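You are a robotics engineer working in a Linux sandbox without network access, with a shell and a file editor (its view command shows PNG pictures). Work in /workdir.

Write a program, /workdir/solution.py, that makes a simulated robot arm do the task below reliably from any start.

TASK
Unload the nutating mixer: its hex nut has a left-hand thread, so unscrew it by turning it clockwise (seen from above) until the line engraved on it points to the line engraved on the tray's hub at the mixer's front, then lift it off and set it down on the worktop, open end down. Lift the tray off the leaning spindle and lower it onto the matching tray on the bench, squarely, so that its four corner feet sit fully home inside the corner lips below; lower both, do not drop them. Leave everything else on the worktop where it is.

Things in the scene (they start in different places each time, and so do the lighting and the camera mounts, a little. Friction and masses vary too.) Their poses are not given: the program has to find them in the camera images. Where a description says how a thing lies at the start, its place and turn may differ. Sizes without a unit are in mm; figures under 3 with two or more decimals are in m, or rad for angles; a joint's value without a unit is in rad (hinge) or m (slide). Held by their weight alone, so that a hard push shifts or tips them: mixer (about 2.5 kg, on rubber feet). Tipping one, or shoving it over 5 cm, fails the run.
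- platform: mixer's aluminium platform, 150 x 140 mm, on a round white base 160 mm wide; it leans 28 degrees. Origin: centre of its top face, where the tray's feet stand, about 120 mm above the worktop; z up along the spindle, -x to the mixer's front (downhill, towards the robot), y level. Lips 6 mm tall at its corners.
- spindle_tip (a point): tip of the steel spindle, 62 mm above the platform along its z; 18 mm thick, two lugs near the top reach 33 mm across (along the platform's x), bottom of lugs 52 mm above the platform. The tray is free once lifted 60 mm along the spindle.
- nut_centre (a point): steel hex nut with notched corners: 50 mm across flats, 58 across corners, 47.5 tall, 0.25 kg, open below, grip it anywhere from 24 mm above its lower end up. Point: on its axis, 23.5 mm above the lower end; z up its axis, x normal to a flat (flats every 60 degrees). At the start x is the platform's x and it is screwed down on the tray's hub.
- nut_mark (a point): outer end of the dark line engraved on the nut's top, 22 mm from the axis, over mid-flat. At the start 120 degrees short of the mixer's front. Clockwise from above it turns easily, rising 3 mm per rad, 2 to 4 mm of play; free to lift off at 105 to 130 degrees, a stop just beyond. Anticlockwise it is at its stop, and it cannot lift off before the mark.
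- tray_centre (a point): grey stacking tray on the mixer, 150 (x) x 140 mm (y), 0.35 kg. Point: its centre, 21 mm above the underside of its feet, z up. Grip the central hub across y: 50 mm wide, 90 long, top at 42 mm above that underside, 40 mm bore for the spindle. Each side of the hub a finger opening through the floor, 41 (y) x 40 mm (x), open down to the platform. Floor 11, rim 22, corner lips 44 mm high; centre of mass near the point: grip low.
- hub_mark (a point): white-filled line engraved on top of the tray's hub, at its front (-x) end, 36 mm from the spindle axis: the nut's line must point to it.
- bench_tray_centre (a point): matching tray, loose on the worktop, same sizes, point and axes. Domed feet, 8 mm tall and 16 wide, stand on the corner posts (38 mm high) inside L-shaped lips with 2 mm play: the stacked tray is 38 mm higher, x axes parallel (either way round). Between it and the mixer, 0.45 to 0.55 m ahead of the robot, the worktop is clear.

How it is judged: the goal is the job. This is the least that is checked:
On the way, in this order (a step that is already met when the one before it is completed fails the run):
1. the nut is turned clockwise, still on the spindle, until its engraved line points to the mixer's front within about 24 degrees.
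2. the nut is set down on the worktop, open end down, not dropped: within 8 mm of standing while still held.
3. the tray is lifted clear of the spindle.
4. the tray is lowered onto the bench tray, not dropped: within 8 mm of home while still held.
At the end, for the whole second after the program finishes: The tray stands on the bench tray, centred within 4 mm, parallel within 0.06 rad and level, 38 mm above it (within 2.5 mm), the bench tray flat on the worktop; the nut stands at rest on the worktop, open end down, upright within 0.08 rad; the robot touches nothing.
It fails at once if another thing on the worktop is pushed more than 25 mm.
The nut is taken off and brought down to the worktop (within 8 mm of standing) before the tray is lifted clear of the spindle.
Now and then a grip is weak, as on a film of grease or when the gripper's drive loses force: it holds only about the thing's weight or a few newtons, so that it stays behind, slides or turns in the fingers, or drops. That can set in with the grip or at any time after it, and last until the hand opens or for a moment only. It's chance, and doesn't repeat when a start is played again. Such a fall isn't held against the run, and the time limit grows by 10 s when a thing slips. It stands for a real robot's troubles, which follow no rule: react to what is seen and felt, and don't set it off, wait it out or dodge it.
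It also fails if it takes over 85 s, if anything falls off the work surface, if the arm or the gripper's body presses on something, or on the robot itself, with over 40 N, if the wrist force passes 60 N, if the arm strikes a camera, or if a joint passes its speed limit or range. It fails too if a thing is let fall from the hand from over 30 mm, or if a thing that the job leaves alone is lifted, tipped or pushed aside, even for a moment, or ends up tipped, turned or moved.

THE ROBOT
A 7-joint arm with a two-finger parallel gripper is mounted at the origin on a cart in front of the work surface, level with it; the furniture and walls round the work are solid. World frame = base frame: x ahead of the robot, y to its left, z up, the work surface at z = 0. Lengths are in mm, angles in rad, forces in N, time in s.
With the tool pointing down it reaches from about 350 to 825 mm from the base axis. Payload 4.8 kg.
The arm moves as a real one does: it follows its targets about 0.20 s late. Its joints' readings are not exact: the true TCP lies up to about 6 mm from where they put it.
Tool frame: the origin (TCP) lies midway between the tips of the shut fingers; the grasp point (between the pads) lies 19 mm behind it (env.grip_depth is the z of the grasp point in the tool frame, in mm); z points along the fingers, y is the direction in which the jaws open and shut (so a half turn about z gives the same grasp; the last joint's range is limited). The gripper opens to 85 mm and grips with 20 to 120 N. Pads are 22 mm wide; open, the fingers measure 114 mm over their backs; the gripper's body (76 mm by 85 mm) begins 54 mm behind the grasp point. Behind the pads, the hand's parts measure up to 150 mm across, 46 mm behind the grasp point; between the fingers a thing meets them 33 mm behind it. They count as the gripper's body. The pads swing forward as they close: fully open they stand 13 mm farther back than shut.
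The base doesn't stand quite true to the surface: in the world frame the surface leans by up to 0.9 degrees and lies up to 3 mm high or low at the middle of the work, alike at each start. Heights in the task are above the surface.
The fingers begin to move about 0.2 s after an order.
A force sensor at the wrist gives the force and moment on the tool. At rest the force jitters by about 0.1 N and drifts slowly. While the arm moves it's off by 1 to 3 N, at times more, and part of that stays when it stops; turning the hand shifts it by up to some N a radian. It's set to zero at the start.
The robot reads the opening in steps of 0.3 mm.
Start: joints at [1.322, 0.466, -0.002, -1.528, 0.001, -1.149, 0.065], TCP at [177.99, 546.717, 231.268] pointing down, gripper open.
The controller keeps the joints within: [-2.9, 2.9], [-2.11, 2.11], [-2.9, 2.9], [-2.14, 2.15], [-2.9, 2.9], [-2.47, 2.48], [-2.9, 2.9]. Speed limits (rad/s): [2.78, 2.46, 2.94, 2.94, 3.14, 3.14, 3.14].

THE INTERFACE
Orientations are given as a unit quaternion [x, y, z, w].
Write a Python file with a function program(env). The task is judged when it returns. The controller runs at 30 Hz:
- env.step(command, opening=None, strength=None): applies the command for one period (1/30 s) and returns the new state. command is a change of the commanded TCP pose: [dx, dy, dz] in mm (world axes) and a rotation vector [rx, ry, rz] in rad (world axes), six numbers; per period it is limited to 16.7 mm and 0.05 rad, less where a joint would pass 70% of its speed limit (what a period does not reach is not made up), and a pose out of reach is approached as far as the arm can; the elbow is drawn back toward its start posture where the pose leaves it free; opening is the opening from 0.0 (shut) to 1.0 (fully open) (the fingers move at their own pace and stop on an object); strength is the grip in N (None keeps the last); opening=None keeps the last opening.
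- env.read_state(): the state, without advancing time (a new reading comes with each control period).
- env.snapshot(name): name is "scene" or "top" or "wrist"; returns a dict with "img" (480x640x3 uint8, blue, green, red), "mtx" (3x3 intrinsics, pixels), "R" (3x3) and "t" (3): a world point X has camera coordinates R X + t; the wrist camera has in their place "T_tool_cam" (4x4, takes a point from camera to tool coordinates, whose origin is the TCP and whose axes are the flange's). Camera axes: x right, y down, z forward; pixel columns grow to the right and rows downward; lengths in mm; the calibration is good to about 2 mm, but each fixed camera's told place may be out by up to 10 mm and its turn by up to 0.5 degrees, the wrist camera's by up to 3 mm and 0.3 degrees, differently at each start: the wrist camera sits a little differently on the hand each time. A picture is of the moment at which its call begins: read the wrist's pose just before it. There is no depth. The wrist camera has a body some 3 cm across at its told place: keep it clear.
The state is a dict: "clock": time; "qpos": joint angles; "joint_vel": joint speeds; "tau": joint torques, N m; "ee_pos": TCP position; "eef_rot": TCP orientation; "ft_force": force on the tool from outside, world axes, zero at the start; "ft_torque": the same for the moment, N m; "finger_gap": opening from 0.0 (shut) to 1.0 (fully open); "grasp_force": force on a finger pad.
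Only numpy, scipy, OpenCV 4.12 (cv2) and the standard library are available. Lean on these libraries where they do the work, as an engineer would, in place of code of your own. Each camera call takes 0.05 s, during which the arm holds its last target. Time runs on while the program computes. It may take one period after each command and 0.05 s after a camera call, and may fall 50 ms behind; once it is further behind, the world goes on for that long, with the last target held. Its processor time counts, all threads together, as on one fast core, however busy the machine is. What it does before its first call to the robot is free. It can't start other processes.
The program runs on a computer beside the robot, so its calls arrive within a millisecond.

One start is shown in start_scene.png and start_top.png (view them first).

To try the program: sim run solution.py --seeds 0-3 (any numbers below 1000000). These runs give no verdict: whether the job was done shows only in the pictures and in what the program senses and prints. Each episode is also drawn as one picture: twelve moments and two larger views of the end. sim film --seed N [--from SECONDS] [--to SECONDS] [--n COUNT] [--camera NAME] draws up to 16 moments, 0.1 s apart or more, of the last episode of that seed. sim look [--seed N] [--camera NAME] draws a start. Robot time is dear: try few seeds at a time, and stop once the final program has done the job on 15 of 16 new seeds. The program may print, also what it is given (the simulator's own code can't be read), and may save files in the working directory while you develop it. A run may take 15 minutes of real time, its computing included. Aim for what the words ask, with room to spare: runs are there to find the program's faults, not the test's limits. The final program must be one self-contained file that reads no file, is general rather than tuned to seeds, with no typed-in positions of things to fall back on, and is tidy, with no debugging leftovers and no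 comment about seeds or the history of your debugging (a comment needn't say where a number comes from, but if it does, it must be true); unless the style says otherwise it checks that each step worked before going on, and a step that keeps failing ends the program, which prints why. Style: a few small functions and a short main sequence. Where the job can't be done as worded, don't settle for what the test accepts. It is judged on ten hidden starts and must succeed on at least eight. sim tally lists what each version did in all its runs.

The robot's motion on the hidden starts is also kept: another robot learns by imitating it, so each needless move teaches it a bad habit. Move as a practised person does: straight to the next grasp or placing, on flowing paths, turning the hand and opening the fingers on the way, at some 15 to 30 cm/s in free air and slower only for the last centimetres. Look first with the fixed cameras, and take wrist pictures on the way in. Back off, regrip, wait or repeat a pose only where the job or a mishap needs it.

View /workdir/start_scene.png

View /workdir/start_top.png

```bash
cd /workdir; ls -la; sim --help; sim run --help; sim look --help; sim film --help; nproc; python3 -c "import scipy,cv2,numpy,sys;print(scipy.__version__,cv2.__version__,numpy.__version__,sys.version)"; pip list 2>/dev/null
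```

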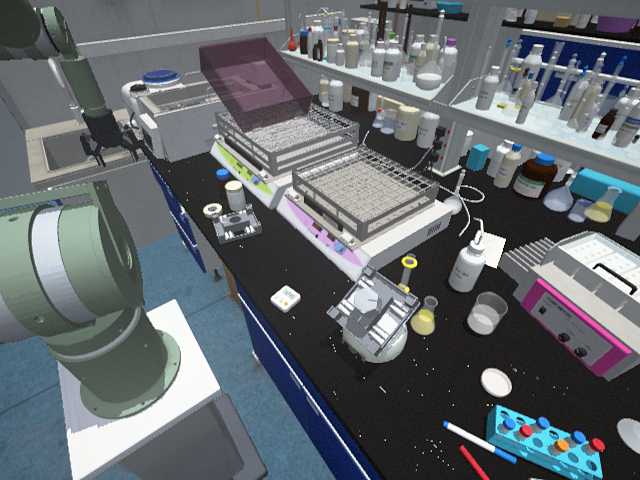

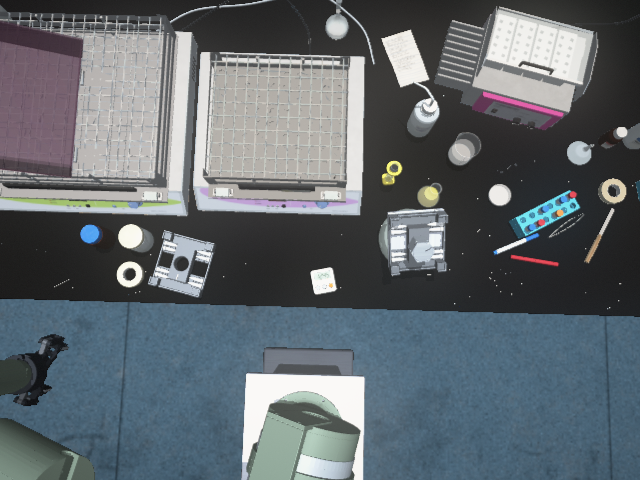

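```text
total 980
drwxr-xr-x  3 agent agent   4096 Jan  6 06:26 .
drwxr-xr-x 23 root  root    4096 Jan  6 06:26 ..
drwxr-xr-x  2 agent agent   4096 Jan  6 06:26 pics
-rw-r--r--  1 agent agent 583107 Jan  1  1970 start_scene.png
-rw-r--r--  1 agent agent 404052 Jan  1  1970 start_top.png
usage: sim [-h] {run,look,film,tally} ...

positional arguments:
  {run,look,film,tally}

options:
  -h, --help            show this help message and exit
usage: sim run [-h] [--seeds SEEDS] [--film] program

positional arguments:
  program

options:
  -h, --help     show this help message and exit
  --seeds SEEDS
  --film
usage: sim look [-h] [--seed SEED] [--camera CAMERA]

options:
  -h, --help       show this help message and exit
  --seed SEED
  --camera CAMERA
usage: sim film [-h] [--seed SEED] [--from START] [--to STOP] [--n N]
                [--camera CAMERA]

options:
  -h, --help       show this help message and exit
  --seed SEED
  --from START
  --to STOP
  --n N
  --camera CAMERA
4
1.16.1 4.12.0 2.3.5 3.13.15 (main, Aug  5 2026, 12:25:43) [GCC 15.3.0]
```

```bash
cd /workdir; for s in 1 2 3; do sim look --seed $s; done; sim look --seed 1 --camera wrist; ls pics
cat > grab.py <<'E'
import pickle,time,numpy as np
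def program(env):
    d={n:env.snapshot(n) for n in ("scene","top","wrist")}
    d['s']=env.read_state()
    print(d['s'], env.grip_depth, [a for a in dir(env) if a[0]!='_'])
    for n in ("scene","top","wrist"):
        print(n,{k:np.round(v,3).tolist() for k,v in d[n].items() if k!='img'})
    pickle.dump(d,open('/workdir/data/start_%d.pkl'%int(abs(d['top']['t'][0])*1000),'wb'))
E
mkdir -p data; sim run grab.py --seeds 0-1; ls data pics
```

```text
picture: /workdir/pics/look_1.png
picture: /workdir/pics/look_2.png
picture: /workdir/pics/look_3.png
picture: /workdir/pics/look_4.png
look_1.png
look_2.png
look_3.png
look_4.png
seed 0: ran (1.45 s)
  peaks (forces smoothed over 0.04 s; joint_speed as a share of its limit): {'wrist_N': 0.06, 'joint_speed': 0.0}
  printed:
    {'clock': 0.15, 'qpos': array([ 1.32241036e+00,  4.66221028e-01, -1.52393751e-03, -1.52819754e+00,
            8.64707453e-04, -1.14870051e+00,  6.45988433e-02]), 'joint_vel': array([ 2.19701485e-04,  2.97610332e-04, -2.76057194e-04,  3.54291240e-04,
            9.29399471e-04,  3.06944118e-05, -1.79765573e-04]), 'tau': array([-8.16748839e-01, -7.33818950e+01, -4.88198413e+00,  3.98862827e+01,
           -1.28630796e+00,  3.21599058e-02, -3.17276021e-02]), 'ee_pos': array([177.81195597, 546.30322911, 230.5907027 ]), 'eef_rot': array([ 8.09164912e-01,  5.87581109e-01, -6.20090480e-04,  4.47450350e-04]), 'ft_force': array([-0.01789167,  0.10279194, -0.15177624]), 'ft_torque': array([ 0.00170353, -0.00653553, -0.00186355]), 'grasp_force': 0.0, 'finger_gap': 0.9993442622950818} -18.700000000000003 ['Unreachable', 'grip_depth', 'read_state', 'snapshot', 'step']
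    scene {'mtx': [[318.491, 0.0, 313.331], [0.0, 318.491, 240.125], [0.0, 0.0, 1.0]], 'R': [[0.829, -0.558, -0.037], [-0.394, -0.537, -0.746], [0.396, 0.633, -0.665]], 't': [-413.087, 279.689, 770.166]}
    top {'mtx': [[535.516, 0.0, 319.631], [0.0, 535.516, 243.642], [0.0, 0.0, 1.0]], 'R': [[-0.0, -1.0, 0.002], [-0.992, -0.0, -0.124], [0.124, -0.002, -0.992]], 't': [-8.101, 522.325, 1399.507]}
    wrist {'mtx': [[405.707, 0.0, 314.824], [0.0, 405.707, 240.017], [0.0, 0.0, 1.0]], 'T_tool_cam': [[0.001, -0.948, -0.319, 81.107], [1.0, 0.001, -0.0, 13.031], [0.001, -0.319, 0.948, -140.987], [0.0, 0.0, 0.0, 1.0]]}
seed 1: ran (1.45 s)
  peaks (forces smoothed over 0.04 s; joint_speed as a share of its limit): {'wrist_N': 0.06, 'joint_speed': 0.0}
  printed:
    {'clock': 0.15, 'qpos': array([ 1.32241294e+00,  4.66219984e-01, -1.52615748e-03, -1.52818583e+00,
            8.63467083e-04, -1.14870073e+00,  6.45959480e-02]), 'joint_vel': array([-3.28773389e-04,  1.53024770e-04, -3.30629815e-04, -3.29615467e-04,
            1.03495061e-04, -2.92572040e-04, -9.17285147e-05]), 'tau': array([-8.61496832e-01, -7.33808172e+01, -4.86452544e+00,  3.99060633e+01,
           -1.26963539e+00,  4.66090292e-02, -6.08824743e-03]), 'ee_pos': array([177.81364202, 546.30908818, 230.59579893]), 'eef_rot': array([ 8.09163739e-01,  5.87582733e-01, -6.14587446e-04,  4.44262393e-04]), 'ft_force': array([ 0.11538569, -0.02173436, -0.05756509]), 'ft_torque': array([-0.00111673, -0.00332648, -0.00516045]), 'grasp_force': 0.0, 'finger_gap': 0.9993442622950818} -18.700000000000003 ['Unreachable', 'grip_depth', 'read_state', 'snapshot', 'step']
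    scene {'mtx': [[318.491, 0.0, 313.331], [0.0, 318.491, 240.125], [0.0, 0.0, 1.0]], 'R': [[0.83, -0.558, -0.011], [-0.376, -0.543, -0.751], [0.413, 0.627, -0.66]], 't': [-435.28, 293.716, 740.37]}
    top {'mtx': [[535.516, 0.0, 319.631], [0.0, 535.516, 243.642], [0.0, 0.0, 1.0]], 'R': [[-0.019, -1.0, 0.002], [-0.995, 0.019, -0.1], [0.1, -0.004, -0.995]], 't': [-11.413, 482.557, 1404.658]}
    wrist {'mtx': [[405.707, 0.0, 314.824], [0.0, 405.707, 240.017], [0.0, 0.0, 1.0]], 'T_tool_cam': [[0.001, -0.948, -0.319, 81.108], [1.0, 0.001, -0.0, 13.026], [0.001, -0.319, 0.948, -140.99], [0.0, 0.0, 0.0, 1.0]]}
2 run
data:
start_11412.pkl
start_8100.pkl

pics:
look_1.png
look_2.png
look_3.png
look_4.png
```

View /workdir/pics/look_1.png

View /workdir/pics/look_2.png

View /workdir/pics/look_3.png

View /workdir/pics/look_4.png

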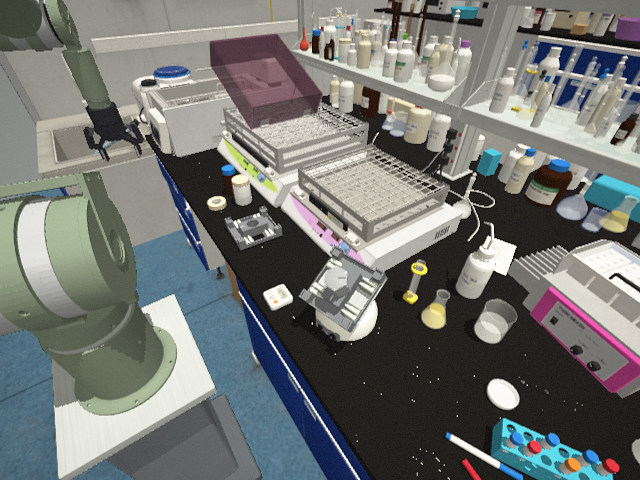

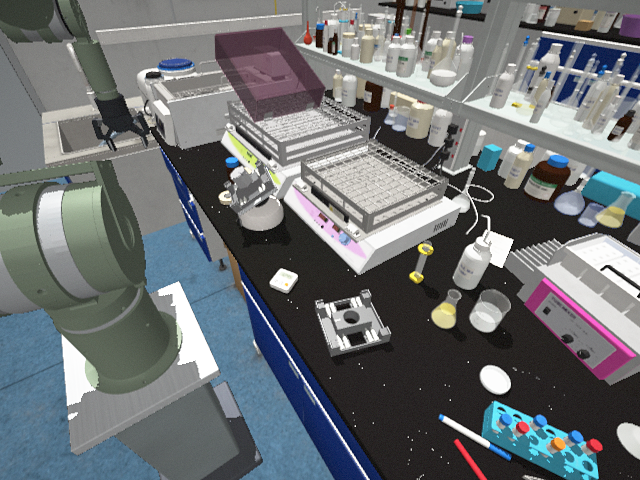

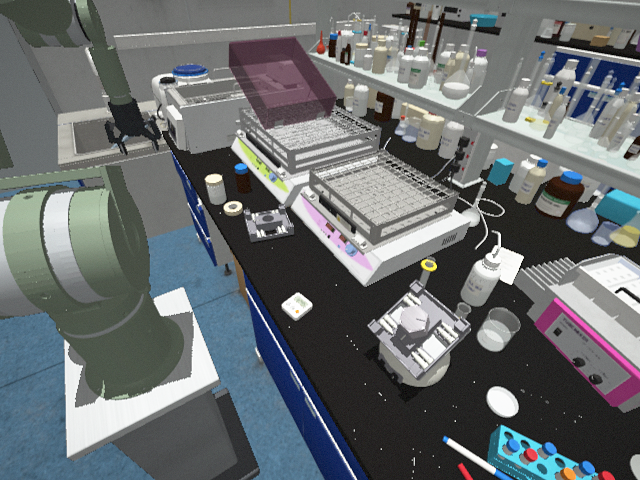

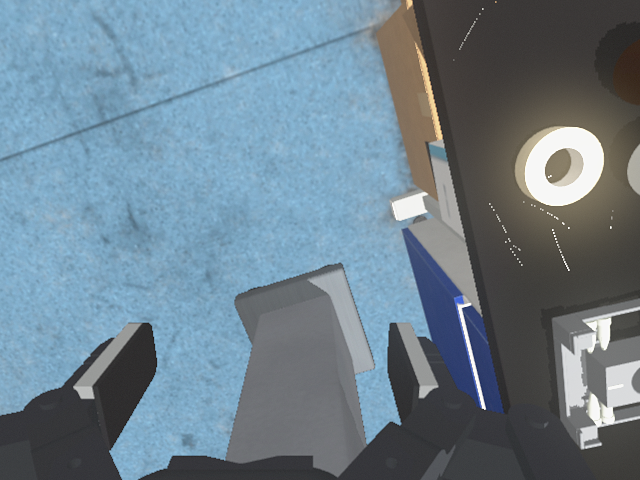

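```bash
cd /workdir; rm data/*; cat > grab.py <<'E'
import pickle,glob,numpy as np
def program(env):
    d={n:env.snapshot(n) for n in ("scene","top","wrist")}
    d['s']=env.read_state()
    pickle.dump(d,open('/workdir/data/tmp.pkl','wb'))
E
for s in $(seq 0 15); do sim run grab.py --seeds $s | head -1; mv data/tmp.pkl data/start_$s.pkl; done
cat > v.py <<'E'
import pickle,cv2,numpy as np
def ortho(c,z,x0=330,x1=700,y0=-550,y1=550,s=1):
    xs=np.arange(x1,x0,-s);ys=np.arange(y1,y0,-s)
    Y,X=np.meshgrid(ys,xs);P=np.stack([X,Y,np.full_like(X,z)],-1)@c['R'].T+c['t'];P=P@c['mtx'].T
    return cv2.remap(c['img'],(P[...,0]/P[...,2]).astype('f4'),(P[...,1]/P[...,2]).astype('f4'),cv2.INTER_CUBIC)
ims=[ortho(pickle.load(open(f'data/start_{s}.pkl','rb'))['top'],20,s=1.4) for s in range(16)]
cv2.imwrite('a.png',np.vstack([np.hstack(ims[i:i+2]) for i in range(0,16,2)]))
E
python3 v.py
```

View /workdir/a.png

```text
seed 0: ran (1.45 s)
seed 1: ran (1.45 s)
seed 2: ran (1.45 s)
seed 3: ran (1.45 s)
seed 4: ran (1.45 s)
seed 5: ran (1.45 s)
seed 6: ran (1.45 s)
seed 7: ran (1.45 s)
seed 8: ran (1.45 s)
seed 9: ran (1.45 s)
seed 10: ran (1.45 s)
seed 11: ran (1.45 s)
seed 12: ran (1.45 s)
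seed 13: ran (1.45 s)
seed 14: ran (1.45 s)
seed 15: ran (1.45 s)
```

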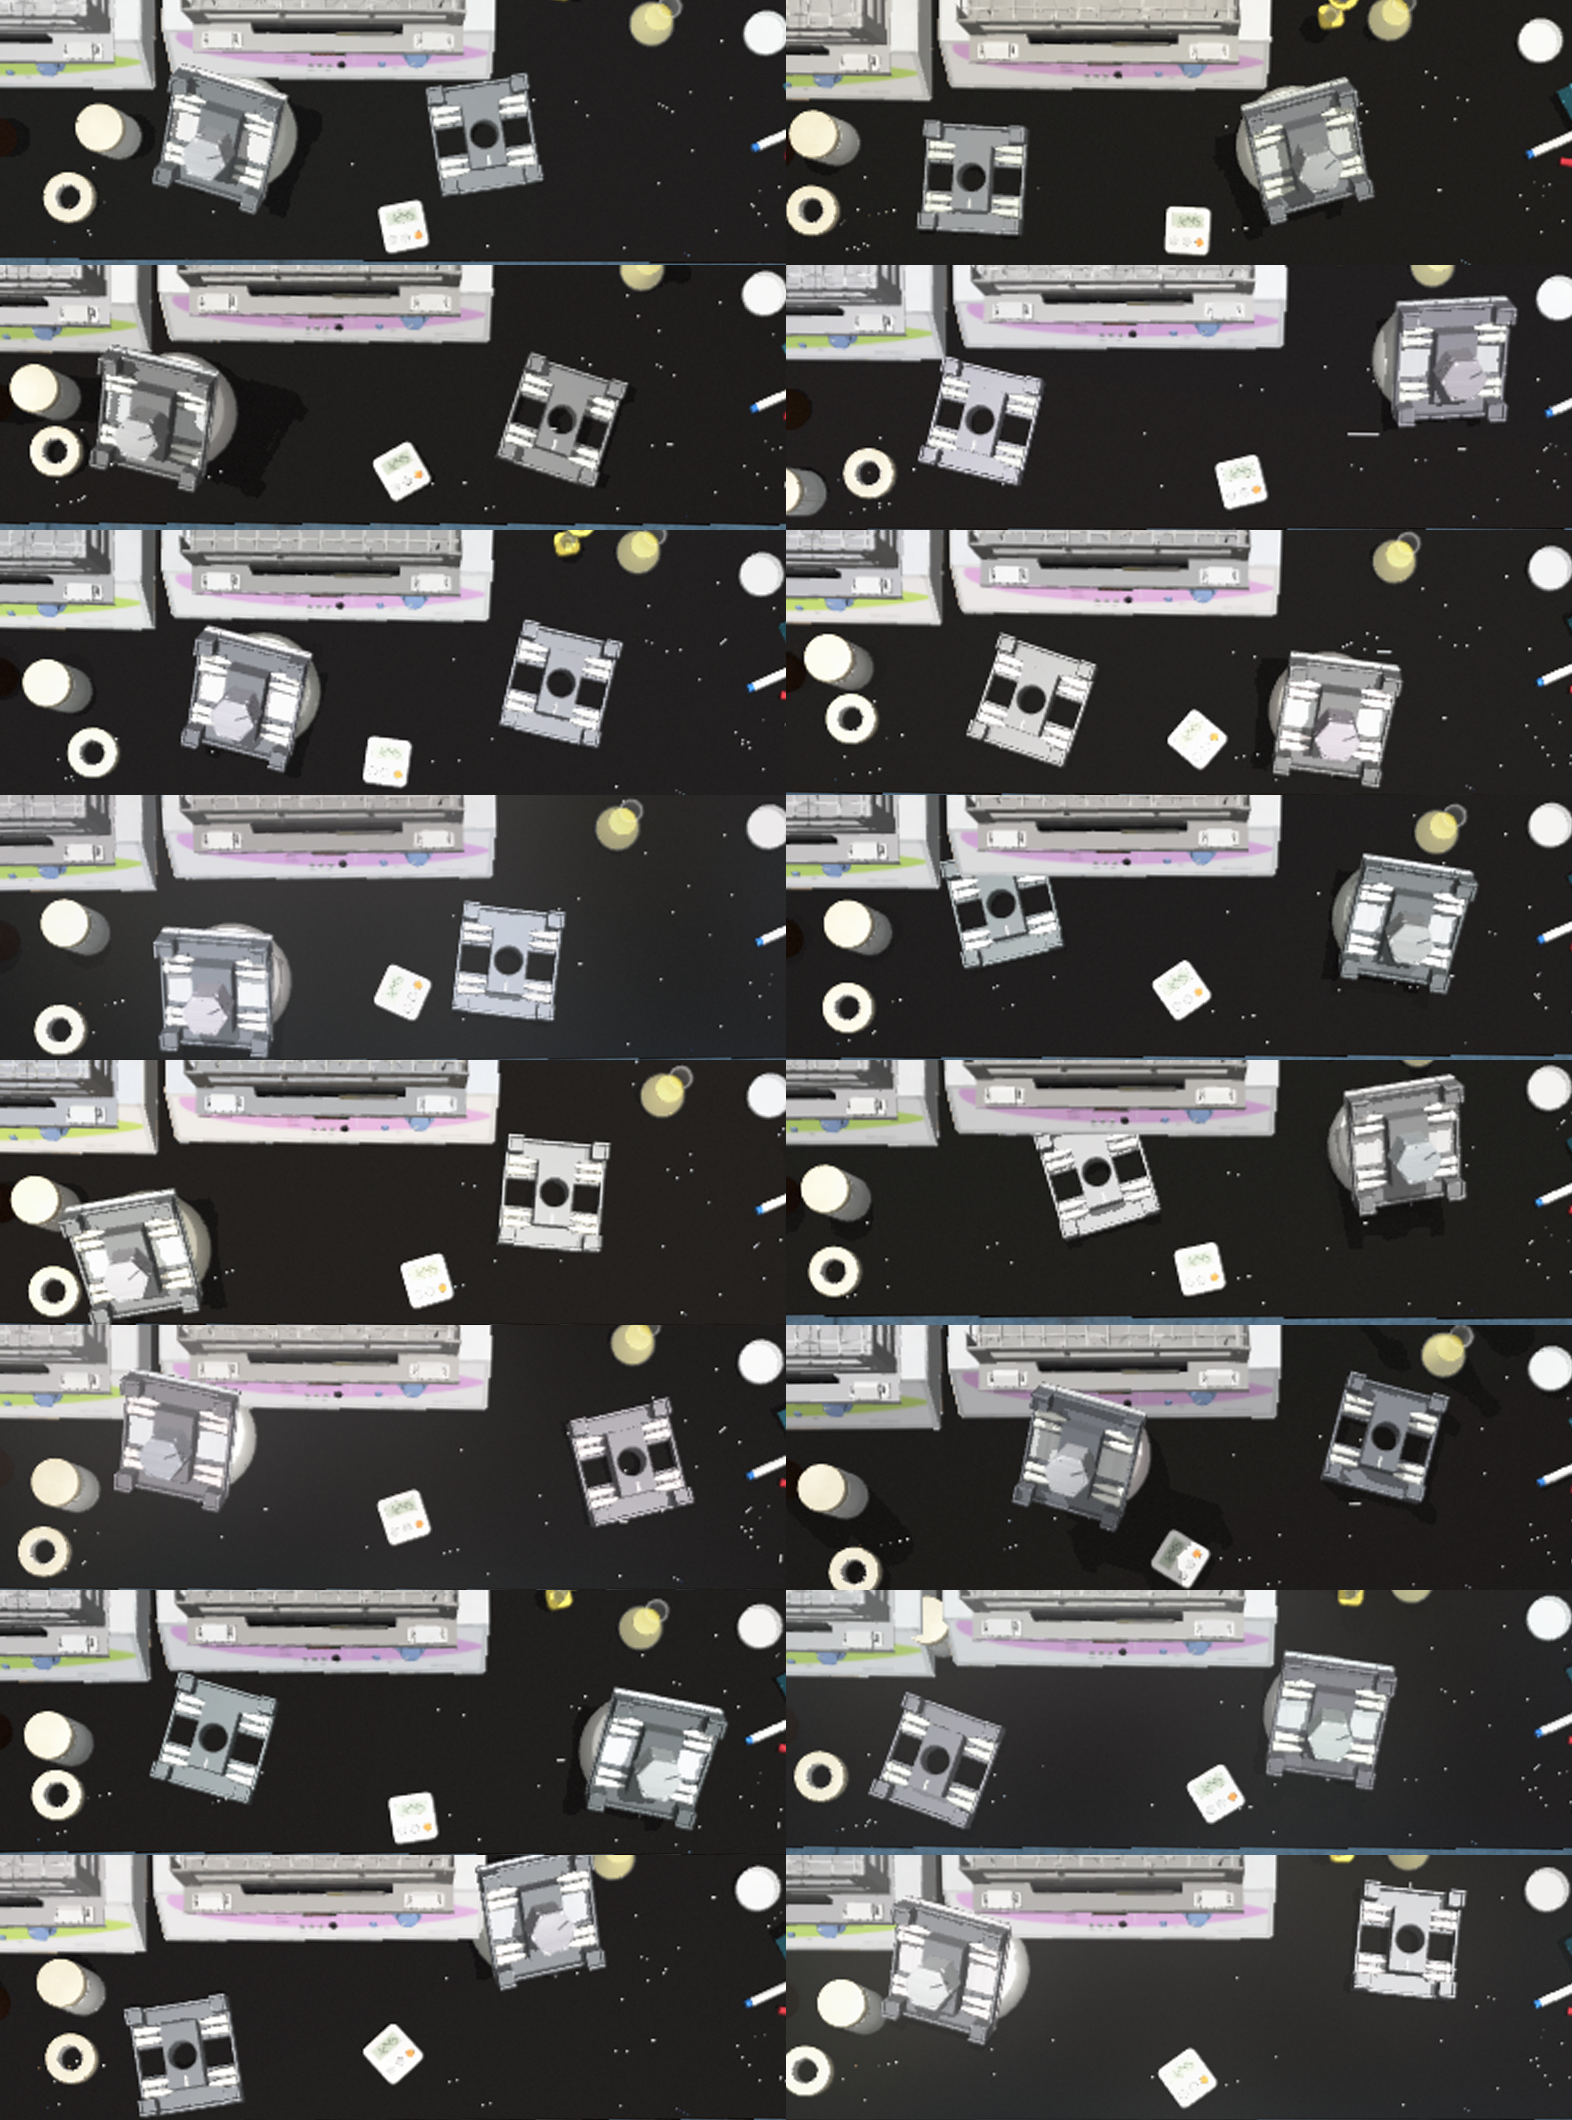

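```bash
cd /workdir; cat > v2.py <<'E'
import pickle,cv2,numpy as np
rows=[]
for s in (7,9,13):
    d=pickle.load(open(f'data/start_{s}.pkl','rb'))
    rows.append(np.hstack([cv2.resize(d['scene']['img'][150:310,190:400],None,fx=3.5,fy=3.5,interpolation=cv2.INTER_CUBIC),cv2.resize(d['top']['img'][150:310,130:340],None,fx=3.5,fy=3.5,interpolation=cv2.INTER_CUBIC)]))
cv2.imwrite('a.png',np.vstack(rows))
E
python3 v2.py
```

View /workdir/a.png

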